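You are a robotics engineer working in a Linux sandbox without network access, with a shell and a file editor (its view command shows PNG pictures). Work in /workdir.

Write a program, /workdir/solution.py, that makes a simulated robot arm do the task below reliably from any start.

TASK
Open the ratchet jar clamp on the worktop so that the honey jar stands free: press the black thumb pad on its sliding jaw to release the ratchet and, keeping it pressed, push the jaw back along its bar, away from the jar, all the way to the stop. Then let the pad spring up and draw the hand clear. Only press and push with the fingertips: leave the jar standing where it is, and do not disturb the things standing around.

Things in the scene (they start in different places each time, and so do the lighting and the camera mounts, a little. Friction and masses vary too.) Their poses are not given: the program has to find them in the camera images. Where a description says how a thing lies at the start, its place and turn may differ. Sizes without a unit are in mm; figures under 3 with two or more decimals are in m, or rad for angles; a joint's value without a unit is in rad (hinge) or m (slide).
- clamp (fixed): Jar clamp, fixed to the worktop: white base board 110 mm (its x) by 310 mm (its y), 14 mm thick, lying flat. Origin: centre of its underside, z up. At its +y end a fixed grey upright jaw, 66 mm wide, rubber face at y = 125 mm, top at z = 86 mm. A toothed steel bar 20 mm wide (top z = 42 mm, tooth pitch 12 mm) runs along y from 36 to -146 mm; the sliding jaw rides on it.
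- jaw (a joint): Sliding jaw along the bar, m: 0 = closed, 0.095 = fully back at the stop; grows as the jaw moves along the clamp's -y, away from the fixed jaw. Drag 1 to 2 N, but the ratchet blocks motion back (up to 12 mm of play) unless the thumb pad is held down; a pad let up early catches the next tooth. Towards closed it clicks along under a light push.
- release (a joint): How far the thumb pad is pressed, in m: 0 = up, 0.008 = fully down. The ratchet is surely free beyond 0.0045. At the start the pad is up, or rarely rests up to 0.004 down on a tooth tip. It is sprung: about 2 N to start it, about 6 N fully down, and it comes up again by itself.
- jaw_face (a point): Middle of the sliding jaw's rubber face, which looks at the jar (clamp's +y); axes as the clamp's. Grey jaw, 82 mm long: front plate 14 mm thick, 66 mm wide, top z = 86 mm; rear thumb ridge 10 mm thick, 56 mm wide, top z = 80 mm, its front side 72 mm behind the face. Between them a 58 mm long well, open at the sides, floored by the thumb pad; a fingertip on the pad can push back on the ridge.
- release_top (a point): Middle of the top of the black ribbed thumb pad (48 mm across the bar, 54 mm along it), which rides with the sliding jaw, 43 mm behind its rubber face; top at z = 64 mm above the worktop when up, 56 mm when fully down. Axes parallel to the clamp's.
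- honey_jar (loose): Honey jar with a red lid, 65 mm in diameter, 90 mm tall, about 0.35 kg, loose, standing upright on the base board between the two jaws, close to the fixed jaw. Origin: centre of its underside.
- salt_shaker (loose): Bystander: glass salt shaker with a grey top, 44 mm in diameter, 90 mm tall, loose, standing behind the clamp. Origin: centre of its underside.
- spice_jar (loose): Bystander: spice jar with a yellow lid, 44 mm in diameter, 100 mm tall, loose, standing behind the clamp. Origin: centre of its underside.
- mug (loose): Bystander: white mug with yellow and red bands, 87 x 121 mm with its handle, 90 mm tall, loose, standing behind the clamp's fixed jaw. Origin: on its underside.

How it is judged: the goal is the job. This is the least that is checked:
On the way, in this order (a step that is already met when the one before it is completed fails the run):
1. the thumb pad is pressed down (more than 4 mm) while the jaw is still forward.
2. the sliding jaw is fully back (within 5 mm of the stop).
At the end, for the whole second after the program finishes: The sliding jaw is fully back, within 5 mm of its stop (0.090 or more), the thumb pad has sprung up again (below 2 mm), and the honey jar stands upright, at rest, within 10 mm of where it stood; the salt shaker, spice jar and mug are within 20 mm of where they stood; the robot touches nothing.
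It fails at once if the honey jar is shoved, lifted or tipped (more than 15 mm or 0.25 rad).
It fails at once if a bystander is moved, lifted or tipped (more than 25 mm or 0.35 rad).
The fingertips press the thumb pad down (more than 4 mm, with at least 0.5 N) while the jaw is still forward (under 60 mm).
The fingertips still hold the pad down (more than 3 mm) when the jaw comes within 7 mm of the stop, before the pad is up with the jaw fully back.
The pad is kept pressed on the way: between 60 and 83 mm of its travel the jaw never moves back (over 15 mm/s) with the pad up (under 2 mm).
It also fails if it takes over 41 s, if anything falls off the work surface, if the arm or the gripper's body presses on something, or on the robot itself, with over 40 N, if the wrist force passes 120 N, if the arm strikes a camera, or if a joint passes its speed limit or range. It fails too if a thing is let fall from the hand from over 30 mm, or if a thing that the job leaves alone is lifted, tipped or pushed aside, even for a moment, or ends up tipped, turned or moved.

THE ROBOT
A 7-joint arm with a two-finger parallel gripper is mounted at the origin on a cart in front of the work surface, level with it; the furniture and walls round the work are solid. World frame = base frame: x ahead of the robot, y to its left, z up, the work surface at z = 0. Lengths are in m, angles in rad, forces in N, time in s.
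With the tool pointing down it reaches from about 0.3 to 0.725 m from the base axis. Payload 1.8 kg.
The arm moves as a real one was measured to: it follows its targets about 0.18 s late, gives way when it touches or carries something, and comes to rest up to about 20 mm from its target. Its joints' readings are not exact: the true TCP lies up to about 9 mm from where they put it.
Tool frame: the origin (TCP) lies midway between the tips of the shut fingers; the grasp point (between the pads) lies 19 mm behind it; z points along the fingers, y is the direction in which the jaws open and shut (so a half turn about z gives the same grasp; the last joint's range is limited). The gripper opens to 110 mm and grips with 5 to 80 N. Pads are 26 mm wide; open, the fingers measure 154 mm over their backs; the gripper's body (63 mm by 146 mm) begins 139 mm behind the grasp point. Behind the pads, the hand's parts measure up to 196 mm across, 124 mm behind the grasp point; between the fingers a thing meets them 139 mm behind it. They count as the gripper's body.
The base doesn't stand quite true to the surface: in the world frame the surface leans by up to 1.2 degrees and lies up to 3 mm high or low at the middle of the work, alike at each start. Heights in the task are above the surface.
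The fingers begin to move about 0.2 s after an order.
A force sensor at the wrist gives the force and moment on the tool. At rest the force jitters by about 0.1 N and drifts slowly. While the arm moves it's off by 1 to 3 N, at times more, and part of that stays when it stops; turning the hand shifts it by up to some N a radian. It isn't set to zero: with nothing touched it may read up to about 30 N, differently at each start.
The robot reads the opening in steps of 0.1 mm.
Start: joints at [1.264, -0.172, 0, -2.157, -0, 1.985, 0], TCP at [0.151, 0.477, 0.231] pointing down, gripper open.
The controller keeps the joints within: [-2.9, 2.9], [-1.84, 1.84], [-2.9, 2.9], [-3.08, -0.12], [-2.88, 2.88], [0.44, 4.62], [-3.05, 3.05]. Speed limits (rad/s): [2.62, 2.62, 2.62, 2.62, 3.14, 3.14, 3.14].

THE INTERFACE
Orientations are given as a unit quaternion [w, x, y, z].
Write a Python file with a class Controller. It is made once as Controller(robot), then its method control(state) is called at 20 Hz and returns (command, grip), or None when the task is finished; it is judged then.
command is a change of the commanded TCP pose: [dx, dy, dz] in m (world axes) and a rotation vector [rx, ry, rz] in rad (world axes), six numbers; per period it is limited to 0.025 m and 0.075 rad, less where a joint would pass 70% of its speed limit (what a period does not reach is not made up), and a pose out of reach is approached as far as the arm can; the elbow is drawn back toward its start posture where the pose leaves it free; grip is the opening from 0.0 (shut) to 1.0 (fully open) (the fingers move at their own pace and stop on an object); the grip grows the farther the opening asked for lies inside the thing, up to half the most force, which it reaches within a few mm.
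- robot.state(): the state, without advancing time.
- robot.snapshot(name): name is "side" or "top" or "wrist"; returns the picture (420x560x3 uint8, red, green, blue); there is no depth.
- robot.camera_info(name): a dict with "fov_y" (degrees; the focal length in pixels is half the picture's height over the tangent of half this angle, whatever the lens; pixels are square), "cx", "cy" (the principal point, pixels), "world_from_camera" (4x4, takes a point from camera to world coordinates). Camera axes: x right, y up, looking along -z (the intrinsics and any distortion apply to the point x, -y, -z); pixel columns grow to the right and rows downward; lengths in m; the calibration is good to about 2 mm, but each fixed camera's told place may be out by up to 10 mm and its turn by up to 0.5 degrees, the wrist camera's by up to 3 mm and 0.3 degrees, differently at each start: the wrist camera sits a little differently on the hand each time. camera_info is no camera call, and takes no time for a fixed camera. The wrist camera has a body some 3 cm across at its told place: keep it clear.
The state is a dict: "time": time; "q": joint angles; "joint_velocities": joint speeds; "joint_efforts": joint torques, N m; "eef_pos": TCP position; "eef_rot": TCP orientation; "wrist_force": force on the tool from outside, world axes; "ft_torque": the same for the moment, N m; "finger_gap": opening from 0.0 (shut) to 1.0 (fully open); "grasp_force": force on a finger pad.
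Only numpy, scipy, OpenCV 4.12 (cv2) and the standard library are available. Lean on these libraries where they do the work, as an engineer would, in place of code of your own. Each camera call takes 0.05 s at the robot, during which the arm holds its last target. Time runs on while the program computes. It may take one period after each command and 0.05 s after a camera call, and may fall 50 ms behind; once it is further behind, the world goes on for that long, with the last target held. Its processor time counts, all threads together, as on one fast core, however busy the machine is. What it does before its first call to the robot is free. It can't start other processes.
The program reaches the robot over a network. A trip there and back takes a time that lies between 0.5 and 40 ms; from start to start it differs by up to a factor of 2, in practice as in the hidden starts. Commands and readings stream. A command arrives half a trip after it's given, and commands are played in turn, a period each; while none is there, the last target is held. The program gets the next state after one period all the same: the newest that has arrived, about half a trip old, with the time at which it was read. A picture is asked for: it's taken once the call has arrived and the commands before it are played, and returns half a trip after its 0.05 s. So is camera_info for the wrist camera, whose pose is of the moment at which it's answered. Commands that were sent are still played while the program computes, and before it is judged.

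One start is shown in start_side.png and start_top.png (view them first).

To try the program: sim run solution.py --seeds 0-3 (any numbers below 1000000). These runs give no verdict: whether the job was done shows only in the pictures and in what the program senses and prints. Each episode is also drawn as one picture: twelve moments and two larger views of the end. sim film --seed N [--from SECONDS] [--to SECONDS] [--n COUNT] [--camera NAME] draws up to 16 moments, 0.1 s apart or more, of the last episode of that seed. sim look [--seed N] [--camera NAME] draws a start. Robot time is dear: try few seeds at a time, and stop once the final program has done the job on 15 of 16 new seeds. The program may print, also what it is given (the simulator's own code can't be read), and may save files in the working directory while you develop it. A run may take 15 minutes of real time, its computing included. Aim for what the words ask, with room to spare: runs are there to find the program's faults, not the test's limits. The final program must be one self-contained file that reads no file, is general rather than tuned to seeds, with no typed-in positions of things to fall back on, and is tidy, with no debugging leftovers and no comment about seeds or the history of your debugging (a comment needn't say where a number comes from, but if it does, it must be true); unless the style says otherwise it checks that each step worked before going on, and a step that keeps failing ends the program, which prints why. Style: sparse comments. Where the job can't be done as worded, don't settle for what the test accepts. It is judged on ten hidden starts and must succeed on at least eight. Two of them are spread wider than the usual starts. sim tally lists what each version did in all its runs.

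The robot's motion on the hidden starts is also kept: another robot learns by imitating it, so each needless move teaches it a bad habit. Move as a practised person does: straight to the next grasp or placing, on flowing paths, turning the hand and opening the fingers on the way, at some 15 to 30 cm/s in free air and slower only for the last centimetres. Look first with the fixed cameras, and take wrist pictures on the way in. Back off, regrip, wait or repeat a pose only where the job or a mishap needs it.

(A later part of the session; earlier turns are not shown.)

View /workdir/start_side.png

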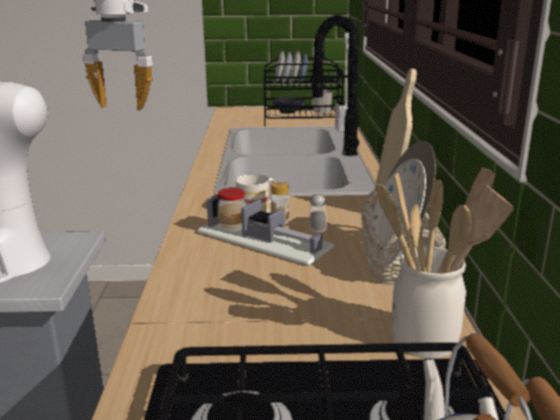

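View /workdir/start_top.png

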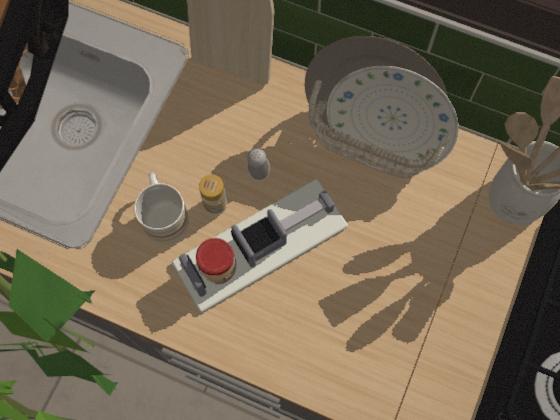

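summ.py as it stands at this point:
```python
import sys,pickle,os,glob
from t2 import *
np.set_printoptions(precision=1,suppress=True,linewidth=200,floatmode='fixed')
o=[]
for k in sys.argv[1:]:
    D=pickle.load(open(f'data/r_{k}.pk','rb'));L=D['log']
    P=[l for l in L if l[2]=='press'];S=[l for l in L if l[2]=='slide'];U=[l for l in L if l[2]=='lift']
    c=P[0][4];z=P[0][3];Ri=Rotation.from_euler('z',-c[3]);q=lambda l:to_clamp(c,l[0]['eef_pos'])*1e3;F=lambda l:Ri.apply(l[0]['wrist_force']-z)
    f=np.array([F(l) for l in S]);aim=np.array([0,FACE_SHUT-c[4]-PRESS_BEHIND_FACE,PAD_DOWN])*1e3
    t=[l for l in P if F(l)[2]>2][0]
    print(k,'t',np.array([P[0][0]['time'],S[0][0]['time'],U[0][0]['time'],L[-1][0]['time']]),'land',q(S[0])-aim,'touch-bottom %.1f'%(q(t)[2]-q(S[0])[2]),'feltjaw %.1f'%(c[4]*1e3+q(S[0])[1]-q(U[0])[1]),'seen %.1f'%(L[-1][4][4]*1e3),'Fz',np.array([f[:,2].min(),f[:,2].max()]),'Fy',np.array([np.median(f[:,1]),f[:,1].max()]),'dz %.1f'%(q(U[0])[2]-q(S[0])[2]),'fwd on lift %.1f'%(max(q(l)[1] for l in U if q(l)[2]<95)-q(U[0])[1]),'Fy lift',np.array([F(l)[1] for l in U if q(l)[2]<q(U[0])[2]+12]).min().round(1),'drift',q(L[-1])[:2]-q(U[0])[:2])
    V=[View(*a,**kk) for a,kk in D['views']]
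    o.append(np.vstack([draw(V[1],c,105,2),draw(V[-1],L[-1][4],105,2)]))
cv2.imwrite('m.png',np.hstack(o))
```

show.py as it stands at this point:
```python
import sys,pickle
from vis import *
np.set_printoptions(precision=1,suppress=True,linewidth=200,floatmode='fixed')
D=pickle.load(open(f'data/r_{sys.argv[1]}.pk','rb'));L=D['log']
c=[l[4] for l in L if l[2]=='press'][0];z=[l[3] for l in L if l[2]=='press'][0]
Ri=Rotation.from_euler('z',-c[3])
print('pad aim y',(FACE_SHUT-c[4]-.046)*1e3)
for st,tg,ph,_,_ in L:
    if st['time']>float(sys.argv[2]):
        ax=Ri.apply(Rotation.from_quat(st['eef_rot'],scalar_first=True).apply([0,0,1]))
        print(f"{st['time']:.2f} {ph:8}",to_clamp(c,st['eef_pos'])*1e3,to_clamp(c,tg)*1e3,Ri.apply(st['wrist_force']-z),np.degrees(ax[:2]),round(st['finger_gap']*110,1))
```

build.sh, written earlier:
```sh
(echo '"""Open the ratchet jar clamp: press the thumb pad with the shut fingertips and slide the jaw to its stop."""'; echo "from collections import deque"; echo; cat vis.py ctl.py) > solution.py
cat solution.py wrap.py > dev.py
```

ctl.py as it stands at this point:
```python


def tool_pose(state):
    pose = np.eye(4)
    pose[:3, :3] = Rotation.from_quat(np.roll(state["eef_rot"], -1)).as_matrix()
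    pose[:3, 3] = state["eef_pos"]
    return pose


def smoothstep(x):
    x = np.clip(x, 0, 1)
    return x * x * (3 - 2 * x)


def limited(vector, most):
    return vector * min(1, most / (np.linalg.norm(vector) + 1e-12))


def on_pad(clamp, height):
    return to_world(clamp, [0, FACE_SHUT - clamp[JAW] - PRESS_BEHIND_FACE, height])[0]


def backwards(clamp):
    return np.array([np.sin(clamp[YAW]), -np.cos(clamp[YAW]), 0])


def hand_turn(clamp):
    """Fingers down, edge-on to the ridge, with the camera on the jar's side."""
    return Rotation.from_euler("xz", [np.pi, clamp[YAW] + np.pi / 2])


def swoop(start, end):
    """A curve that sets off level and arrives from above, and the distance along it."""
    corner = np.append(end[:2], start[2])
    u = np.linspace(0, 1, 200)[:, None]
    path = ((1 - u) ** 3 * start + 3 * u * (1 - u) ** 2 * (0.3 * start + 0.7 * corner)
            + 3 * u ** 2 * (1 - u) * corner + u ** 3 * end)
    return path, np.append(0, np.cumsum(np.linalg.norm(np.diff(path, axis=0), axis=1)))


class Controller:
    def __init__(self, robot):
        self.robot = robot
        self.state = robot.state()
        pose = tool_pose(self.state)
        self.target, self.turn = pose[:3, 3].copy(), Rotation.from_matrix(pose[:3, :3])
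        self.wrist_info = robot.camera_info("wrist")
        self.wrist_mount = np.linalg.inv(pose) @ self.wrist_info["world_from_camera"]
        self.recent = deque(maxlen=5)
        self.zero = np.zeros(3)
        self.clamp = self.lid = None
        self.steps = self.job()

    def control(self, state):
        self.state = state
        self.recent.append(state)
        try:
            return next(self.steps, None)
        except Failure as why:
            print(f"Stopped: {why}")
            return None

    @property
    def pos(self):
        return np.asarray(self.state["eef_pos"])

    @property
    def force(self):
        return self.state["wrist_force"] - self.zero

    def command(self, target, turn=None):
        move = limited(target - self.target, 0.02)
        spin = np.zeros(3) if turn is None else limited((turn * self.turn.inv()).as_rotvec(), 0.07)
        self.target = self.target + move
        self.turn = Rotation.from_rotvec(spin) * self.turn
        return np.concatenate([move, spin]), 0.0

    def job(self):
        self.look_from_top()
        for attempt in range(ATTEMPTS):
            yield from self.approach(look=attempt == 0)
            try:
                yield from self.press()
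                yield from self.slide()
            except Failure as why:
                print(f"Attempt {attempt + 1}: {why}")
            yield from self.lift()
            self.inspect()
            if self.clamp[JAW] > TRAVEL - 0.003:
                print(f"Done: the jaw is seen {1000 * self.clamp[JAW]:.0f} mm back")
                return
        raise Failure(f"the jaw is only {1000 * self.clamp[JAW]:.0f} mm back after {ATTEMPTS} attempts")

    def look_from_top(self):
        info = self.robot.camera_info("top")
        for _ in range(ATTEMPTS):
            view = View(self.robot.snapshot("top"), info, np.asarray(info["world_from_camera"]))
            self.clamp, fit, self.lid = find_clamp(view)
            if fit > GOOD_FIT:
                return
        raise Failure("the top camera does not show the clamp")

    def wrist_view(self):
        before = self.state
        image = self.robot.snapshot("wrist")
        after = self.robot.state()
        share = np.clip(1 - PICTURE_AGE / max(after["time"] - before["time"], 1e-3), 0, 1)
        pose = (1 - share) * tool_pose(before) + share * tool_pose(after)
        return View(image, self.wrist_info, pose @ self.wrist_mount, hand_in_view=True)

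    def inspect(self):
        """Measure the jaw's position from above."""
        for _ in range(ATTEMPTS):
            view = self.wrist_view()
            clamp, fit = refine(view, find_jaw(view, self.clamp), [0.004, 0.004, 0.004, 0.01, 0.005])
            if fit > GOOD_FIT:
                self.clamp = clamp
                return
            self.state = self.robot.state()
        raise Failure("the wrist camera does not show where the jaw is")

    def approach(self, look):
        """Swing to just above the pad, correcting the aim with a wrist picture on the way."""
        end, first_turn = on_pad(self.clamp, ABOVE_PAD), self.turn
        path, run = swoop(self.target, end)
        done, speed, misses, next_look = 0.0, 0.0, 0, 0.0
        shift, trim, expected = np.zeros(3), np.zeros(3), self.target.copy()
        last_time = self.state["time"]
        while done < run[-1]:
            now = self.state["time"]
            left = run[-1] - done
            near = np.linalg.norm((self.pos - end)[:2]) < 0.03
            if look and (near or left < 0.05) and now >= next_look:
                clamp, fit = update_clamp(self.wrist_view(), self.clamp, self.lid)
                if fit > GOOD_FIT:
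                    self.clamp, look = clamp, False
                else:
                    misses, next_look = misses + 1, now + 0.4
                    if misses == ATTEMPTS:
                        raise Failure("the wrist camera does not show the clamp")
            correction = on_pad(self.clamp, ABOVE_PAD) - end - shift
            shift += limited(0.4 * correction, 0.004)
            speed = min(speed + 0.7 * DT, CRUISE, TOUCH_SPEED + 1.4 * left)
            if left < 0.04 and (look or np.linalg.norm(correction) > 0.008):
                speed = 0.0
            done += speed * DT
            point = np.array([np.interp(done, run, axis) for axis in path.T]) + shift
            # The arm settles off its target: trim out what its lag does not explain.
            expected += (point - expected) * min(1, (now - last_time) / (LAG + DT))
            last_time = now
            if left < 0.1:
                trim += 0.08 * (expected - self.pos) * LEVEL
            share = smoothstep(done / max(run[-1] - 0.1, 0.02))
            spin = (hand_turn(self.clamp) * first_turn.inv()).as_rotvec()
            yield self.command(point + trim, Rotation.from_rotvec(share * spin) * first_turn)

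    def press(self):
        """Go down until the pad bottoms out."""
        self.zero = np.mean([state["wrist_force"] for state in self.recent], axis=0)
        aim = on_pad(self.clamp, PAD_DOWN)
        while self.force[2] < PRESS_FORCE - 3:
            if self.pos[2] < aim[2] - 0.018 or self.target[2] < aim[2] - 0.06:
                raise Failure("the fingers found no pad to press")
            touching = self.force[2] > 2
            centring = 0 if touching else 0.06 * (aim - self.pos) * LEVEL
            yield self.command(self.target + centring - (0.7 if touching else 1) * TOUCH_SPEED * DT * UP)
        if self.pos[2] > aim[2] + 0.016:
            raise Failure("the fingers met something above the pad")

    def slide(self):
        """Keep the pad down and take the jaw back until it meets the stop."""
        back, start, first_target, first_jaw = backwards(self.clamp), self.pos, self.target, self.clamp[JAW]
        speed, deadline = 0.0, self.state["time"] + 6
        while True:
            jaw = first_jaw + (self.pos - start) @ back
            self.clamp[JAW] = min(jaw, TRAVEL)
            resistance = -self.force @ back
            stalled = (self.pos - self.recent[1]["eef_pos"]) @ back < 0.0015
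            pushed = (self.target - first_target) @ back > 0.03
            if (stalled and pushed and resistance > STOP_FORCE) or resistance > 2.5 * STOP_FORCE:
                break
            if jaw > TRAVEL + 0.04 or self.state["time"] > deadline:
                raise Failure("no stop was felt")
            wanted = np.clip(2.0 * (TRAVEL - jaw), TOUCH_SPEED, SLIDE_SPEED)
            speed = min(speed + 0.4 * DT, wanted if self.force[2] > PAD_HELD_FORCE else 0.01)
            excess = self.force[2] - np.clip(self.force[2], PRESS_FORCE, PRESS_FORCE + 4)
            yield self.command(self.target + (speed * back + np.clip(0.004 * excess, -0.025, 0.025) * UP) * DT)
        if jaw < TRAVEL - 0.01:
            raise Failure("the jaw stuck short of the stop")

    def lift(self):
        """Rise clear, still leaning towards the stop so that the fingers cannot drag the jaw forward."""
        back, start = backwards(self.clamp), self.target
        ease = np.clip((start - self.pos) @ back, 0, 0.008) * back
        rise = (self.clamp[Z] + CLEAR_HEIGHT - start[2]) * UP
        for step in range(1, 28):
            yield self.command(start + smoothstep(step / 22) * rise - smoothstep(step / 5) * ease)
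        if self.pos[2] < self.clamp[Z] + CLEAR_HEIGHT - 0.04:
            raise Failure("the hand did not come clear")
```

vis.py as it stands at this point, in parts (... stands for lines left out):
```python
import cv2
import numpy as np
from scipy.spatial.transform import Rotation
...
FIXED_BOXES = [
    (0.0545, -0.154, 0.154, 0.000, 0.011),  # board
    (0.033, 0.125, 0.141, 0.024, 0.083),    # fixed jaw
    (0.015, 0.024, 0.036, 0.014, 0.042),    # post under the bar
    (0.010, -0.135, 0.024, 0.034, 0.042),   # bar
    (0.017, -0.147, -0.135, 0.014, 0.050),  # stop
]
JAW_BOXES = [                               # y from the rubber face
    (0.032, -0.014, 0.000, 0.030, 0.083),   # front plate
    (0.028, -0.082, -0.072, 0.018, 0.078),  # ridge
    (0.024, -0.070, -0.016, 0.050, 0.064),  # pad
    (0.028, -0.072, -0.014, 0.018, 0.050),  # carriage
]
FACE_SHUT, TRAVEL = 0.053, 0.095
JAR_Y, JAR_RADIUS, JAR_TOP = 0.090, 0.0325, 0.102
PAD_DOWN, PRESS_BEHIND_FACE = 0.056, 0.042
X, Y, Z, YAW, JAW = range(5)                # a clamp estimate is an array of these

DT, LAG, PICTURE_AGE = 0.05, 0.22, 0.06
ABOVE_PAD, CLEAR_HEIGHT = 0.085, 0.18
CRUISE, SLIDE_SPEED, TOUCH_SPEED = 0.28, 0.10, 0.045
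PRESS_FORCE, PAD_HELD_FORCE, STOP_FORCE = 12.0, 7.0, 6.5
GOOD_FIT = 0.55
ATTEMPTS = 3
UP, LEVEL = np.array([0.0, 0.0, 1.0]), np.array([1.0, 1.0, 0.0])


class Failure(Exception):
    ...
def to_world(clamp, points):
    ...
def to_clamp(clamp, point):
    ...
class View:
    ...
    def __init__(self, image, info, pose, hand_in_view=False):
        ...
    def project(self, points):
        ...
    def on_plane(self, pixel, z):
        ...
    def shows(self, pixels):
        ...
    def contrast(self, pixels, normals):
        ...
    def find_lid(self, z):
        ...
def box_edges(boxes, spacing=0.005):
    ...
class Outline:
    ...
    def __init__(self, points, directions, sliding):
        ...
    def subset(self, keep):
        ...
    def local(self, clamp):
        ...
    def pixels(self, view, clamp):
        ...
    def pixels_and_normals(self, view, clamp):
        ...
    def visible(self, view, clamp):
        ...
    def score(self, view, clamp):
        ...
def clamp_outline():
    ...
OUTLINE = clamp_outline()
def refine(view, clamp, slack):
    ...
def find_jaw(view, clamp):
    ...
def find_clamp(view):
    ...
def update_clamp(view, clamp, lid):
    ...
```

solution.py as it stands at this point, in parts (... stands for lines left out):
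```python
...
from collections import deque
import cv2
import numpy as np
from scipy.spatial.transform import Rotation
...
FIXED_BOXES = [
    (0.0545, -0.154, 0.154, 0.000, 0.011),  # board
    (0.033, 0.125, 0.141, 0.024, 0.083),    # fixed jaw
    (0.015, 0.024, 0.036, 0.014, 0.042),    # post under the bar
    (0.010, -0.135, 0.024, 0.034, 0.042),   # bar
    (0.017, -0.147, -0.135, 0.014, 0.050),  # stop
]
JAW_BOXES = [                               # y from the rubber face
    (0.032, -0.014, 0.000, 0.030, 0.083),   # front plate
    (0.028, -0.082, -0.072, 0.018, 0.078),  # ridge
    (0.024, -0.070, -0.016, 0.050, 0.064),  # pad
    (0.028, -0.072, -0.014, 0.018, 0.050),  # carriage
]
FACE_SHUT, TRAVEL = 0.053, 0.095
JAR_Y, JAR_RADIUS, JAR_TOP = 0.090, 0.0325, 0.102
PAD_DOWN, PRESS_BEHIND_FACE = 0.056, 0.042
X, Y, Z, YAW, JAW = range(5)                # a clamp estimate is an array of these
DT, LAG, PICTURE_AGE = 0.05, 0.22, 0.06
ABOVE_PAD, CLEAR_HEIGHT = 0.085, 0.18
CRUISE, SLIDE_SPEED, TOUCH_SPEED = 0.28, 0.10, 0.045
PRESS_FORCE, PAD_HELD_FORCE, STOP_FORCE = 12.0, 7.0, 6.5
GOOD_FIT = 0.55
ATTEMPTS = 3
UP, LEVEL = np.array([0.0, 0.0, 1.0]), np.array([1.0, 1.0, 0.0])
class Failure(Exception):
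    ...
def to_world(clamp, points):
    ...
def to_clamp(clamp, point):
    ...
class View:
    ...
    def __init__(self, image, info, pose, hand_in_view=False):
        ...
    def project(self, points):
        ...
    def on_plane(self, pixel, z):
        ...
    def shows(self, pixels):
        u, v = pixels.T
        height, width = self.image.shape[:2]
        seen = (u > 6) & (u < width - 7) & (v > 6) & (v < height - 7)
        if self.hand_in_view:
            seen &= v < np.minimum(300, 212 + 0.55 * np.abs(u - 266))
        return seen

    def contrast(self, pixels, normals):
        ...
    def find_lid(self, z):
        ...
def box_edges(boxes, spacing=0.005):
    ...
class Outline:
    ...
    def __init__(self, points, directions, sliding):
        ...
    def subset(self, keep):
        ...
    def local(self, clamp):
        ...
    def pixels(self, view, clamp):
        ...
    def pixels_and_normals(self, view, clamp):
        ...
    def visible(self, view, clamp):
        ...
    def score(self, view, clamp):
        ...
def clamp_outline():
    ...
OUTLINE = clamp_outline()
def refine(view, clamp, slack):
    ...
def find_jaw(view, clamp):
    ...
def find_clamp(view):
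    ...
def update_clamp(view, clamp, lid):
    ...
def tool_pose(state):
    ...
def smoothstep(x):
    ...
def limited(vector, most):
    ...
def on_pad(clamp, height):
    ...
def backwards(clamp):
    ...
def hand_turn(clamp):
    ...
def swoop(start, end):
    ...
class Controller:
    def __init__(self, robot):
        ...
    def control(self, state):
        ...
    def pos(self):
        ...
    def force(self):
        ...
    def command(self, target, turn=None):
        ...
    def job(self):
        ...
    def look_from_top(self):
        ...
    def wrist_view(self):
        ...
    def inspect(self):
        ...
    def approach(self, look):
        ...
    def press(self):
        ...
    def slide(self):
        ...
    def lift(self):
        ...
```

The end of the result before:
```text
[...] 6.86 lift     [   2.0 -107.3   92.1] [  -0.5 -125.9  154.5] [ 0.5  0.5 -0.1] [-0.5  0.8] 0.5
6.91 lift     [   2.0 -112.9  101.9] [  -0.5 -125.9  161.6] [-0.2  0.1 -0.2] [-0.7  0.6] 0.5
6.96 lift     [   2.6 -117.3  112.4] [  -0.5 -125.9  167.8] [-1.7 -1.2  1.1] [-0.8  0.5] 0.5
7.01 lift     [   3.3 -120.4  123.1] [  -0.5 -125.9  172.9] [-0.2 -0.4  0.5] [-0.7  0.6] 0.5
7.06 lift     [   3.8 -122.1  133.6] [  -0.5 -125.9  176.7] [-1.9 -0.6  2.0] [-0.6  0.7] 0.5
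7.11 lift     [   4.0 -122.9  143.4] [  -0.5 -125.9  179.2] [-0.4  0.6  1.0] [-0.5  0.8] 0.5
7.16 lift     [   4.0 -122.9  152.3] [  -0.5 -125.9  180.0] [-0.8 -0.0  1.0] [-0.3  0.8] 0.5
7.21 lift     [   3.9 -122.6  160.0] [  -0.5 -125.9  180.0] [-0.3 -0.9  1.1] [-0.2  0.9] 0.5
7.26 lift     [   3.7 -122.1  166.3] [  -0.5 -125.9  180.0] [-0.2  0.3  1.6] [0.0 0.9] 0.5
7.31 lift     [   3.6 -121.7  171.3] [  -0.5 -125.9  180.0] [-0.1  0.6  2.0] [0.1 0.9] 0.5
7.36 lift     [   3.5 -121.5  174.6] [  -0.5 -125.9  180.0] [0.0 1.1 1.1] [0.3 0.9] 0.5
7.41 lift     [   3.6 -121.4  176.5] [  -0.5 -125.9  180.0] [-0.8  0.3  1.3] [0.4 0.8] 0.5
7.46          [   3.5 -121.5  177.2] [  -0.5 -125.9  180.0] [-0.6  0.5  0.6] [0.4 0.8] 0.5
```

```bash
cd /workdir; python3 - <<'E'
s=open('ctl.py').read()
a=s.index("            resistance = -self.force @ back"); b=s.index("            if jaw > TRAVEL + 0.04")
s=s[:a]+'''            stalled = ((self.pos - self.recent[1]["eef_pos"]) @ back < 0.0015
                       and (self.target - first_target) @ back > 0.035)
            stop_likely = stalled or jaw > TRAVEL - 0.004
            if self.resistance() > (STOP_FORCE if stop_likely else 3 * STOP_FORCE):
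                break
'''+s[b:]
s=s.replace('''    def command(self''','''    def resistance(self):
        """Force against the slide that has lasted for two readings."""
        return min((self.zero - self.recent[i]["wrist_force"]) @ backwards(self.clamp) for i in (-2, -1))

    def command(self''')
s=s.replace('''        back, start = backwards(self.clamp), self.target
        ease = np.clip((start - self.pos) @ back, 0, 0.008) * back
''','''        start = self.target
        ease = np.clip((self.resistance() - LEAN_FORCE) / ARM_STIFFNESS, 0, 0.025) * backwards(self.clamp)
''')
s=s.replace("TRAVEL - 0.003","TRAVEL - 0.004")
open('ctl.py','w').write(s)
s=open('vis.py').read()
s=s.replace("PRESS_FORCE, PAD_HELD_FORCE, STOP_FORCE = 12.0, 7.0, 6.5","PRESS_FORCE, PAD_HELD_FORCE, STOP_FORCE, LEAN_FORCE = 12.0, 7.0, 5.3, 3.0\nARM_STIFFNESS = 500.0")
open('vis.py','w').write(s)
E
sh build.sh; sim run dev.py --seeds 7,8,115,113 | tee out.txt; python3 summ.py $(awk '/key/{print $2}' out.txt); python3 show.py $(awk '/key/{print $2}' out.txt|head -1) 5.3 | head -28
```

```text
seed 7: ran (8.32 s)
  peaks (forces smoothed over 0.04 s; joint_speed as a share of its limit): {'wrist_N': 16.32, 'joint_speed': 0.2}
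  printed:
    fit [ 0.4283  0.1353 -0.     -0.246   0.0032] 0.88
    fit [ 0.4309  0.1303  0.001  -0.2416  0.0045] 0.91
    fit [ 0.4281  0.1266 -0.0006 -0.2392  0.0938] 0.91
    Done: the jaw is seen 94 mm back
    key 64591991
seed 8: ran (8.64 s, 0.07 s of it while the program computed)
  peaks (forces smoothed over 0.04 s; joint_speed as a share of its limit): {'wrist_N': 16.15, 'joint_speed': 0.23}
  printed:
    fit [ 0.5278  0.1031 -0.0001 -0.13    0.021 ] 0.88
    fit [ 0.5285  0.1027 -0.0008 -0.1216  0.0234] 0.93
    fit [ 0.5268  0.0996 -0.0036 -0.1201  0.0949] 0.93
    Done: the jaw is seen 95 mm back
    key 72167199
seed 115: ran (8.55 s, 0.06 s of it while the program computed)
  peaks (forces smoothed over 0.04 s; joint_speed as a share of its limit): {'wrist_N': 17.31, 'joint_speed': 0.28}
  printed:
    fit [ 0.4776  0.0665 -0.0001  0.0743  0.0041] 0.85
    fit [ 0.4842  0.0651 -0.0013  0.08    0.004 ] 0.91
    fit [ 0.4816  0.0616 -0.0026  0.0806  0.0934] 0.93
    Done: the jaw is seen 93 mm back
    key 71315727
seed 113: ran (8.72 s)
  peaks (forces smoothed over 0.04 s; joint_speed as a share of its limit): {'wrist_N': 16.15, 'joint_speed': 0.39}
  printed:
    fit [ 0.5828  0.018  -0.      0.6865  0.0214] 0.88
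    fit [0.5717 0.0101 0.0005 0.6959 0.0229] 0.96
    fit [0.5719 0.006  0.001  0.6965 0.0958] 0.94
    Done: the jaw is seen 96 mm back
    key 67994375
seed 7 drawn, picture: /workdir/pics/film_19_7.png
seed 8 drawn, picture: /workdir/pics/film_19_8.png
seed 113 drawn, picture: /workdir/pics/film_19_113.png
seed 115 drawn, picture: /workdir/pics/film_19_115.png
4 run
64591991 t [2.9 4.0 5.6 6.9] land [-0.3  0.8  1.3] touch-bottom 7.1 feltjaw 97.5 seen 93.8 Fz [ 9.7 15.9] Fy [2.5 5.7] dz -0.5 fwd on lift 0.0 Fy lift 0.8 drift [  4.0 -14.0]
72167199 t [3.3 4.4 5.9 7.2] land [2.9 1.5 4.7] touch-bottom 5.5 feltjaw 97.3 seen 94.9 Fz [11.7 15.8] Fy [1.8 6.3] dz -0.1 fwd on lift 0.0 Fy lift 0.9 drift [  5.1 -13.9]
71315727 t [3.2 4.2 5.8 7.1] land [4.7 0.4 4.6] touch-bottom 7.7 feltjaw 95.7 seen 93.4 Fz [10.1 16.8] Fy [2.2 5.3] dz 0.3 fwd on lift 0.0 Fy lift 1.5 drift [  8.4 -12.0]
67994375 t [3.6 4.6 6.0 7.3] land [2.3 1.4 4.7] touch-bottom 5.0 feltjaw 96.8 seen 95.8 Fz [ 8.4 14.8] Fy [2.6 5.9] dz 0.9 fwd on lift 0.0 Fy lift 3.5 drift [  8.2 -16.7]
pad aim y 2.547847361458834
5.31 slide    [ -1.2 -74.9  56.8] [  -0.5 -100.1   40.3] [-5.6  1.2 14.6] [-1.1  0.8] 0.5
5.36 slide    [ -1.3 -77.9  56.8] [  -0.5 -102.4   40.3] [-5.0  1.3 14.5] [-1.1  0.8] 0.5
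5.41 slide    [ -1.3 -80.7  56.8] [  -0.5 -104.6   40.3] [-5.2  2.0 15.3] [-1.1  0.8] 0.5
5.46 slide    [ -1.4 -83.1  56.7] [  -0.5 -106.9   40.3] [-5.1  2.6 15.5] [-1.1  0.8] 0.5
5.51 slide    [ -0.9 -84.8  56.9] [  -0.5 -109.1   40.3] [-5.0  5.7 13.7] [-1.0  0.9] 0.5
5.56 lift     [ -0.2 -85.7  56.8] [  -0.5 -108.6   41.1] [-5.2  6.1 13.2] [-0.9  1.0] 0.5
5.61 lift     [  0.1 -86.2  56.8] [  -0.5 -107.3   43.6] [-5.4  6.8 13.9] [-0.7  1.1] 0.5
5.66 lift     [  0.4 -86.7  56.8] [  -0.5 -105.7   47.4] [-4.7  6.7 12.6] [-0.6  1.1] 0.5
5.71 lift     [  0.9 -87.6  56.8] [  -0.5 -104.4   52.5] [-4.1  6.4 12.4] [-0.5  1.1] 0.5
5.76 lift     [  1.5 -88.6  56.9] [  -0.5 -103.8   58.7] [-3.9  5.9 11.8] [-0.5  1.2] 0.5
5.81 lift     [  2.0 -89.5  57.1] [  -0.5 -103.8   65.8] [-2.9  4.6  9.4] [-0.4  1.1] 0.5
5.86 lift     [  2.4 -90.4  57.3] [  -0.5 -103.8   73.7] [-2.5  4.1  7.9] [-0.4  1.1] 0.5
5.91 lift     [  2.9 -91.1  57.6] [  -0.5 -103.8   82.3] [-2.2  3.1  5.5] [-0.3  1.1] 0.5
5.96 lift     [  3.5 -91.8  58.3] [  -0.5 -103.8   91.3] [-2.5  2.2  4.9] [-0.2  1.0] 0.5
6.01 lift     [  3.8 -92.5  59.7] [  -0.5 -103.8  100.7] [-1.3  2.8  4.3] [-0.1  1.0] 0.5
6.06 lift     [  3.9 -93.0  62.3] [  -0.5 -103.8  110.2] [-1.0  2.7  1.9] [-0.1  0.9] 0.5
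6.11 lift     [  3.8 -93.8  66.4] [  -0.5 -103.8  119.6] [ 0.1  0.8 -0.1] [-0.1  0.8] 0.5
6.16 lift     [  3.1 -95.4  71.5] [  -0.5 -103.8  129.0] [-0.2  0.9 -0.5] [-0.3  0.7] 0.5
6.21 lift     [  2.2 -97.2  77.7] [  -0.5 -103.8  138.0] [-0.9  0.7 -0.7] [-0.5  0.5] 0.5
6.26 lift     [  1.8 -98.6  85.2] [  -0.5 -103.8  146.6] [-0.9  0.9  0.2] [-0.7  0.4] 0.5
6.31 lift     [  1.8 -99.4  94.0] [  -0.5 -103.8  154.5] [-0.6 -0.3 -0.1] [-0.8  0.4] 0.5
6.36 lift     [  1.9 -99.6 103.5] [  -0.5 -103.8  161.6] [-1.1  0.9  0.7] [-0.8  0.5] 0.5
6.41 lift     [  2.3 -99.6 113.7] [  -0.5 -103.8  167.8] [ 0.4 -0.2 -0.2] [-0.8  0.5] 0.5
6.46 lift     [  2.6 -99.3 123.9] [  -0.5 -103.8  172.9] [ 0.1  0.5 -0.0] [-0.7  0.6] 0.5
6.51 lift     [  2.9 -99.1 133.9] [  -0.5 -103.8  176.7] [-1.2  0.2  0.5] [-0.6  0.6] 0.5
6.56 lift     [  3.0 -98.9 143.4] [  -0.5 -103.8  179.2] [-0.9  1.0  1.5] [-0.4  0.7] 0.5
6.61 lift     [  3.1 -98.9 151.9] [  -0.5 -103.8  180.0] [0.9 0.1 2.0] [-0.3  0.7] 0.5
```

View /workdir/pics/film_19_113.png

```bash
cd /workdir; python3 - <<'E'
s=open('vis.py').read()
s=s.replace("        if self.hand_in_view:\n","        if self.hand_in_view:  # the shut fingers hide a wedge of the wrist picture\n")
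open('vis.py','w').write(s)
E
sh build.sh; cat solution.py
```

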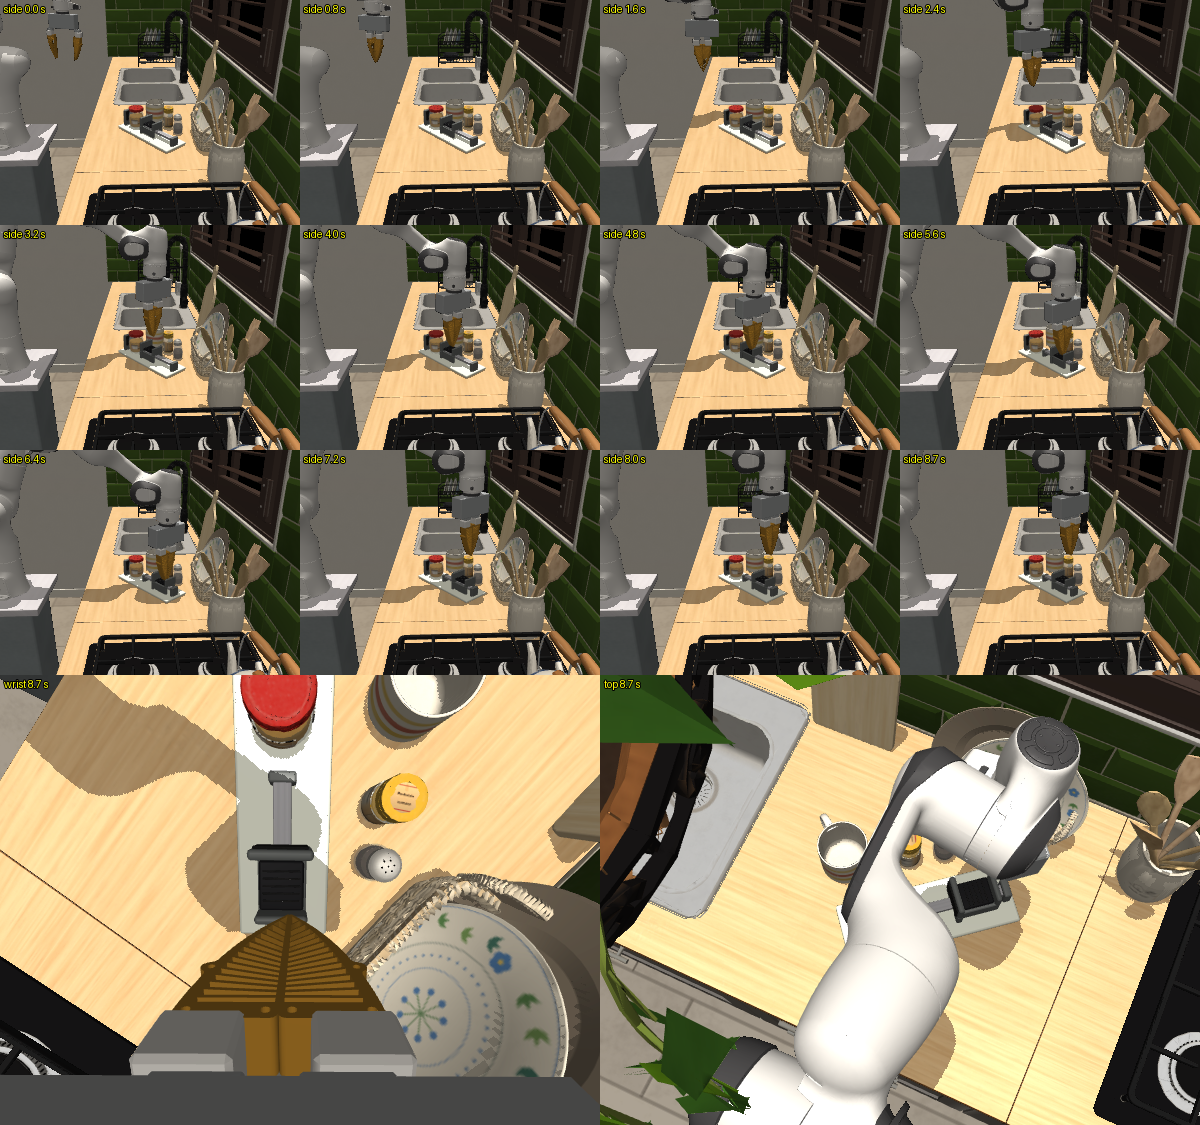

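```text
"""Open the ratchet jar clamp: press the thumb pad with the shut fingertips and slide the jaw to its stop."""
from collections import deque

import cv2
import numpy as np
from scipy.spatial.transform import Rotation

# The clamp in its own frame. Boxes are (half width, y from, y to, z from, z to).
FIXED_BOXES = [
    (0.0545, -0.154, 0.154, 0.000, 0.011),  # board
    (0.033, 0.125, 0.141, 0.024, 0.083),    # fixed jaw
    (0.015, 0.024, 0.036, 0.014, 0.042),    # post under the bar
    (0.010, -0.135, 0.024, 0.034, 0.042),   # bar
    (0.017, -0.147, -0.135, 0.014, 0.050),  # stop
]
JAW_BOXES = [                               # y from the rubber face
    (0.032, -0.014, 0.000, 0.030, 0.083),   # front plate
    (0.028, -0.082, -0.072, 0.018, 0.078),  # ridge
    (0.024, -0.070, -0.016, 0.050, 0.064),  # pad
    (0.028, -0.072, -0.014, 0.018, 0.050),  # carriage
]
FACE_SHUT, TRAVEL = 0.053, 0.095
JAR_Y, JAR_RADIUS, JAR_TOP = 0.090, 0.0325, 0.102
PAD_DOWN, PRESS_BEHIND_FACE = 0.056, 0.042
X, Y, Z, YAW, JAW = range(5)                # a clamp estimate is an array of these

DT, LAG, PICTURE_AGE = 0.05, 0.22, 0.06
ABOVE_PAD, CLEAR_HEIGHT = 0.085, 0.18
CRUISE, SLIDE_SPEED, TOUCH_SPEED = 0.28, 0.10, 0.045
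PRESS_FORCE, PAD_HELD_FORCE, STOP_FORCE, LEAN_FORCE = 12.0, 7.0, 5.3, 3.0
ARM_STIFFNESS = 500.0
GOOD_FIT = 0.55
ATTEMPTS = 3
UP, LEVEL = np.array([0.0, 0.0, 1.0]), np.array([1.0, 1.0, 0.0])


class Failure(Exception):
    pass


def to_world(clamp, points):
    """Clamp-frame points in the world; clamp may be a stack of estimates."""
    c = np.asarray(clamp)[..., None, :]
    x, y, z = np.moveaxis(np.asarray(points), -1, 0)
    cos, sin = np.cos(c[..., YAW]), np.sin(c[..., YAW])
    return np.stack([c[..., X] + cos * x - sin * y, c[..., Y] + sin * x + cos * y, c[..., Z] + z], -1)


def to_clamp(clamp, point):
    return Rotation.from_euler("z", -clamp[YAW]).apply(point - clamp[:3])


class View:
    """A picture with its camera."""

    def __init__(self, image, info, pose, hand_in_view=False):
        self.image, self.hand_in_view = image, hand_in_view
        self.tone = cv2.GaussianBlur(np.sqrt(image, dtype=np.float32), (5, 5), 0.8)
        self.rot, self.pos = pose[:3, :3] * [1, -1, -1], pose[:3, 3]
        self.focal = image.shape[0] / 2 / np.tan(np.radians(info["fov_y"]) / 2)
        self.centre = np.array([info["cx"], info["cy"]])

    def project(self, points):
        local = (points - self.pos) @ self.rot
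        return self.centre + self.focal * local[..., :2] / local[..., 2:]

    def on_plane(self, pixel, z):
        ray = self.rot @ np.append((pixel - self.centre) / self.focal, 1)
        return self.pos + ray * (z - self.pos[2]) / ray[2]

    def shows(self, pixels):
        u, v = pixels.T
        height, width = self.image.shape[:2]
        seen = (u > 6) & (u < width - 7) & (v > 6) & (v < height - 7)
        if self.hand_in_view:  # the shut fingers hide a wedge of the wrist picture
            seen &= v < np.minimum(300, 212 + 0.55 * np.abs(u - 266))
        return seen

    def contrast(self, pixels, normals):
        a, b = (cv2.remap(self.tone, (pixels + side * normals).astype(np.float32), None,
                          cv2.INTER_LINEAR, borderMode=cv2.BORDER_REPLICATE) for side in (-1, 1))
        return np.linalg.norm(a - b, axis=-1)

    def find_lid(self, z):
        """World position of the red blob most like the jar's lid at height z."""
        red, green, blue = cv2.split(cv2.blur(self.image, (3, 3)).astype(np.float32))
        mask = (red > 1.3 * green + 5) & (red - green > 3 * np.abs(green - blue))
        mask = cv2.morphologyEx(mask.astype(np.uint8), cv2.MORPH_OPEN, np.ones((5, 5), np.uint8))
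        best, least = None, 0.6
        for contour in cv2.findContours(mask, cv2.RETR_EXTERNAL, cv2.CHAIN_APPROX_SIMPLE)[0]:
            pixel, radius = cv2.minEnclosingCircle(contour)
            point = self.on_plane(np.array(pixel), z)
            expected = self.focal * JAR_RADIUS / ((point - self.pos) @ self.rot[:, 2])
            error = abs(radius / expected - 1) + abs(cv2.contourArea(contour) / (np.pi * expected ** 2) - 1)
            if error < least:
                best, least = point, error
        return best


def box_edges(boxes, spacing=0.005):
    """Points along the top and upright edges of boxes, and the edges' directions."""
    points, directions = [], []
    for w, y0, y1, z0, z1 in boxes:
        ring = np.array([[-w, y0, z1], [w, y0, z1], [w, y1, z1], [-w, y1, z1]])
        edges = list(zip(ring, np.roll(ring, 1, axis=0)))
        if z1 - z0 > 0.03:
            edges += [(corner, corner - [0, 0, z1 - z0]) for corner in ring]
        for a, b in edges:
            length = np.linalg.norm(b - a)
            count = int(length / spacing)
            points.append(np.linspace(a, b, count + 2)[1:-1])
            directions.append(np.tile((b - a) / length, (count, 1)))
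    return np.vstack(points), np.vstack(directions)


class Outline:
    """Points on the clamp's edges, to be matched with a picture."""

    def __init__(self, points, directions, sliding):
        self.points, self.directions, self.sliding = points, directions, sliding

    def subset(self, keep):
        return Outline(self.points[keep], self.directions[keep], self.sliding[keep])

    def local(self, clamp):
        face = FACE_SHUT - np.asarray(clamp)[..., JAW, None, None]
        return self.points + face * np.outer(self.sliding, [0, 1, 0])

    def pixels(self, view, clamp):
        return view.project(to_world(clamp, self.local(clamp)))

    def pixels_and_normals(self, view, clamp):
        pixels = self.pixels(view, clamp)
        along = view.project(to_world(clamp, self.local(clamp) + 1e-3 * self.directions)) - pixels
        return pixels, along[..., ::-1] * [1, -1] / (np.linalg.norm(along, axis=-1, keepdims=True) + 1e-9)

    def visible(self, view, clamp):
        face = FACE_SHUT - clamp[JAW]
        jar = (JAR_RADIUS, JAR_Y - JAR_RADIUS, JAR_Y + JAR_RADIUS, 0.014, JAR_TOP)
        boxes = np.vstack([FIXED_BOXES, np.add(JAW_BOXES, [0, face, face, 0, 0]), jar])
        low, high = boxes[:, [0, 1, 3]] * [-1, 1, 1] + 5e-4, boxes[:, [0, 2, 4]] - 5e-4
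        points = self.local(clamp)[:, None]
        rays = to_clamp(clamp, view.pos) - points + 1e-9
        a, b = (low - points) / rays, (high - points) / rays
        enter, leave = np.minimum(a, b).max(-1), np.maximum(a, b).min(-1)
        hidden = ((enter < leave) & (leave > 0)).any(-1)
        return self.subset(~hidden & view.shows(self.pixels(view, clamp)))

    def score(self, view, clamp):
        """How well the edges are borne out by the picture, 0 to 1."""
        pixels, normals = self.pixels_and_normals(view, np.atleast_2d(clamp))
        return np.tanh(view.contrast(pixels, normals)).mean(-1)


def clamp_outline():
    fixed, jaw = box_edges(FIXED_BOXES), box_edges(JAW_BOXES)
    sliding = np.arange(len(fixed[0]) + len(jaw[0])) >= len(fixed[0])
    return Outline(np.vstack([fixed[0], jaw[0]]), np.vstack([fixed[1], jaw[1]]), sliding)


OUTLINE = clamp_outline()


def refine(view, clamp, slack):
    """Pull the outline onto the nearest edges; slack is how far each figure is trusted."""
    start, clamp, slack = clamp, clamp.copy(), np.asarray(slack)
    outline = OUTLINE.visible(view, clamp)
    if len(outline.points) < 40:
        return clamp, 0.0
    for reach in (5, 4, 3, 2, 2):
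        pixels, normals = outline.pixels_and_normals(view, clamp)
        steps = np.arange(-reach, reach + 0.1, 0.5)[:, None]
        contrast = view.contrast(pixels + steps[..., None] * normals, normals)
        shift = steps[np.argmax(contrast * np.exp(-0.5 * (steps / reach) ** 2), axis=0), 0]
        moved = outline.pixels(view, clamp + 0.01 * np.diag(slack))
        jacobian = ((moved - pixels) * normals).sum(-1).T / 0.01
        weight = 0.1 * np.tanh(contrast.max(0)) ** 2 / (1 + (2 * shift / reach) ** 2)
        clamp += slack * np.linalg.solve((jacobian.T * weight) @ jacobian + np.eye(5),
                                         jacobian.T @ (weight * shift) + (start - clamp) / slack)
    return clamp, outline.score(view, clamp)[0]


def find_jaw(view, clamp):
    """The clamp estimate with the jaw where its edges fit the picture best."""
    candidates = np.tile(clamp, (106, 1))
    candidates[:, JAW] = np.linspace(-0.005, TRAVEL + 0.005, len(candidates))
    outline = OUTLINE.visible(view, clamp)
    return candidates[outline.subset(outline.sliding).score(view, candidates).argmax()]


def find_clamp(view):
    """Turn the board about the jar's lid until it fits. Returns the clamp, the fit and the lid."""
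    lid = view.find_lid(JAR_TOP)
    if lid is None:
        return None, 0.0, None
    board = OUTLINE.subset((OUTLINE.points[:, 2] < 0.014) & (np.arange(len(OUTLINE.points)) % 3 == 0))
    offsets = np.linspace(-0.006, 0.006, 5)
    yaw, dx, dy = (g.ravel() for g in np.meshgrid(np.radians(np.arange(-180, 180, 1.5)), offsets, offsets + JAR_Y))
    candidates = np.zeros((len(yaw), 5))
    candidates[:, X] = lid[0] - np.cos(yaw) * dx + np.sin(yaw) * dy
    candidates[:, Y] = lid[1] - np.sin(yaw) * dx - np.cos(yaw) * dy
    candidates[:, YAW] = yaw
    clamp = find_jaw(view, candidates[board.score(view, candidates).argmax()])
    clamp, fit = refine(view, clamp, [0.005, 0.005, 0.001, 0.03, 0.005])
    return clamp, fit, to_clamp(clamp, lid)


def update_clamp(view, clamp, lid):
    """Correct an estimate from close by, starting from the shift of the lid."""
    seen = view.find_lid(clamp[Z] + JAR_TOP)
    if seen is None:
        return clamp, 0.0
    clamp = clamp.copy()
    clamp[:2] += (seen - to_world(clamp, lid)[0])[:2]
    return refine(view, clamp, [0.005, 0.005, 0.008, 0.015, 0.003])


def tool_pose(state):
    pose = np.eye(4)
    pose[:3, :3] = Rotation.from_quat(np.roll(state["eef_rot"], -1)).as_matrix()
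    pose[:3, 3] = state["eef_pos"]
    return pose


def smoothstep(x):
    x = np.clip(x, 0, 1)
    return x * x * (3 - 2 * x)


def limited(vector, most):
    return vector * min(1, most / (np.linalg.norm(vector) + 1e-12))


def on_pad(clamp, height):
    return to_world(clamp, [0, FACE_SHUT - clamp[JAW] - PRESS_BEHIND_FACE, height])[0]


def backwards(clamp):
    return np.array([np.sin(clamp[YAW]), -np.cos(clamp[YAW]), 0])


def hand_turn(clamp):
    """Fingers down, edge-on to the ridge, with the camera on the jar's side."""
    return Rotation.from_euler("xz", [np.pi, clamp[YAW] + np.pi / 2])


def swoop(start, end):
    """A curve that sets off level and arrives from above, and the distance along it."""
    corner = np.append(end[:2], start[2])
    u = np.linspace(0, 1, 200)[:, None]
    path = ((1 - u) ** 3 * start + 3 * u * (1 - u) ** 2 * (0.3 * start + 0.7 * corner)
            + 3 * u ** 2 * (1 - u) * corner + u ** 3 * end)
    return path, np.append(0, np.cumsum(np.linalg.norm(np.diff(path, axis=0), axis=1)))


class Controller:
    def __init__(self, robot):
        self.robot = robot
        self.state = robot.state()
        pose = tool_pose(self.state)
        self.target, self.turn = pose[:3, 3].copy(), Rotation.from_matrix(pose[:3, :3])
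        self.wrist_info = robot.camera_info("wrist")
        self.wrist_mount = np.linalg.inv(pose) @ self.wrist_info["world_from_camera"]
        self.recent = deque(maxlen=5)
        self.zero = np.zeros(3)
        self.clamp = self.lid = None
        self.steps = self.job()

    def control(self, state):
        self.state = state
        self.recent.append(state)
        try:
            return next(self.steps, None)
        except Failure as why:
            print(f"Stopped: {why}")
            return None

    @property
    def pos(self):
        return np.asarray(self.state["eef_pos"])

    @property
    def force(self):
        return self.state["wrist_force"] - self.zero

    def resistance(self):
        """Force against the slide that has lasted for two readings."""
        return min((self.zero - self.recent[i]["wrist_force"]) @ backwards(self.clamp) for i in (-2, -1))

    def command(self, target, turn=None):
        move = limited(target - self.target, 0.02)
        spin = np.zeros(3) if turn is None else limited((turn * self.turn.inv()).as_rotvec(), 0.07)
        self.target = self.target + move
        self.turn = Rotation.from_rotvec(spin) * self.turn
        return np.concatenate([move, spin]), 0.0

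    def job(self):
        self.look_from_top()
        for attempt in range(ATTEMPTS):
            yield from self.approach(look=attempt == 0)
            try:
                yield from self.press()
                yield from self.slide()
            except Failure as why:
                print(f"Attempt {attempt + 1}: {why}")
            yield from self.lift()
            self.inspect()
            if self.clamp[JAW] > TRAVEL - 0.004:
                print(f"Done: the jaw is seen {1000 * self.clamp[JAW]:.0f} mm back")
                return
        raise Failure(f"the jaw is only {1000 * self.clamp[JAW]:.0f} mm back after {ATTEMPTS} attempts")

    def look_from_top(self):
        info = self.robot.camera_info("top")
        for _ in range(ATTEMPTS):
            view = View(self.robot.snapshot("top"), info, np.asarray(info["world_from_camera"]))
            self.clamp, fit, self.lid = find_clamp(view)
            if fit > GOOD_FIT:
                return
        raise Failure("the top camera does not show the clamp")

    def wrist_view(self):
        before = self.state
        image = self.robot.snapshot("wrist")
        after = self.robot.state()
        share = np.clip(1 - PICTURE_AGE / max(after["time"] - before["time"], 1e-3), 0, 1)
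        pose = (1 - share) * tool_pose(before) + share * tool_pose(after)
        return View(image, self.wrist_info, pose @ self.wrist_mount, hand_in_view=True)

    def inspect(self):
        """Measure the jaw's position from above."""
        for _ in range(ATTEMPTS):
            view = self.wrist_view()
            clamp, fit = refine(view, find_jaw(view, self.clamp), [0.004, 0.004, 0.004, 0.01, 0.005])
            if fit > GOOD_FIT:
                self.clamp = clamp
                return
            self.state = self.robot.state()
        raise Failure("the wrist camera does not show where the jaw is")

    def approach(self, look):
        """Swing to just above the pad, correcting the aim with a wrist picture on the way."""
        end, first_turn = on_pad(self.clamp, ABOVE_PAD), self.turn
        path, run = swoop(self.target, end)
        done, speed, misses, next_look = 0.0, 0.0, 0, 0.0
        shift, trim, expected = np.zeros(3), np.zeros(3), self.target.copy()
        last_time = self.state["time"]
        while done < run[-1]:
            now = self.state["time"]
            left = run[-1] - done
            near = np.linalg.norm((self.pos - end)[:2]) < 0.03
            if look and (near or left < 0.05) and now >= next_look:
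                clamp, fit = update_clamp(self.wrist_view(), self.clamp, self.lid)
                if fit > GOOD_FIT:
                    self.clamp, look = clamp, False
                else:
                    misses, next_look = misses + 1, now + 0.4
                    if misses == ATTEMPTS:
                        raise Failure("the wrist camera does not show the clamp")
            correction = on_pad(self.clamp, ABOVE_PAD) - end - shift
            shift += limited(0.4 * correction, 0.004)
            speed = min(speed + 0.7 * DT, CRUISE, TOUCH_SPEED + 1.4 * left)
            if left < 0.04 and (look or np.linalg.norm(correction) > 0.008):
                speed = 0.0
            done += speed * DT
            point = np.array([np.interp(done, run, axis) for axis in path.T]) + shift
            # The arm settles off its target: trim out what its lag does not explain.
            expected += (point - expected) * min(1, (now - last_time) / (LAG + DT))
            last_time = now
            if left < 0.1:
                trim += 0.08 * (expected - self.pos) * LEVEL
            share = smoothstep(done / max(run[-1] - 0.1, 0.02))
            spin = (hand_turn(self.clamp) * first_turn.inv()).as_rotvec()
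            yield self.command(point + trim, Rotation.from_rotvec(share * spin) * first_turn)

    def press(self):
        """Go down until the pad bottoms out."""
        self.zero = np.mean([state["wrist_force"] for state in self.recent], axis=0)
        aim = on_pad(self.clamp, PAD_DOWN)
        while self.force[2] < PRESS_FORCE - 3:
            if self.pos[2] < aim[2] - 0.018 or self.target[2] < aim[2] - 0.06:
                raise Failure("the fingers found no pad to press")
            touching = self.force[2] > 2
            centring = 0 if touching else 0.06 * (aim - self.pos) * LEVEL
            yield self.command(self.target + centring - (0.7 if touching else 1) * TOUCH_SPEED * DT * UP)
        if self.pos[2] > aim[2] + 0.016:
            raise Failure("the fingers met something above the pad")

    def slide(self):
        """Keep the pad down and take the jaw back until it meets the stop."""
        back, start, first_target, first_jaw = backwards(self.clamp), self.pos, self.target, self.clamp[JAW]
        speed, deadline = 0.0, self.state["time"] + 6
        while True:
            jaw = first_jaw + (self.pos - start) @ back
            self.clamp[JAW] = min(jaw, TRAVEL)
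            stalled = ((self.pos - self.recent[1]["eef_pos"]) @ back < 0.0015
                       and (self.target - first_target) @ back > 0.035)
            stop_likely = stalled or jaw > TRAVEL - 0.004
            if self.resistance() > (STOP_FORCE if stop_likely else 3 * STOP_FORCE):
                break
            if jaw > TRAVEL + 0.04 or self.state["time"] > deadline:
                raise Failure("no stop was felt")
            wanted = np.clip(2.0 * (TRAVEL - jaw), TOUCH_SPEED, SLIDE_SPEED)
            speed = min(speed + 0.4 * DT, wanted if self.force[2] > PAD_HELD_FORCE else 0.01)
            excess = self.force[2] - np.clip(self.force[2], PRESS_FORCE, PRESS_FORCE + 4)
            yield self.command(self.target + (speed * back + np.clip(0.004 * excess, -0.025, 0.025) * UP) * DT)
        if jaw < TRAVEL - 0.01:
            raise Failure("the jaw stuck short of the stop")

    def lift(self):
        """Rise clear, still leaning towards the stop so that the fingers cannot drag the jaw forward."""
        start = self.target
        ease = np.clip((self.resistance() - LEAN_FORCE) / ARM_STIFFNESS, 0, 0.025) * backwards(self.clamp)
        rise = (self.clamp[Z] + CLEAR_HEIGHT - start[2]) * UP
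        for step in range(1, 28):
            yield self.command(start + smoothstep(step / 22) * rise - smoothstep(step / 5) * ease)
        if self.pos[2] < self.clamp[Z] + CLEAR_HEIGHT - 0.04:
            raise Failure("the hand did not come clear")
```

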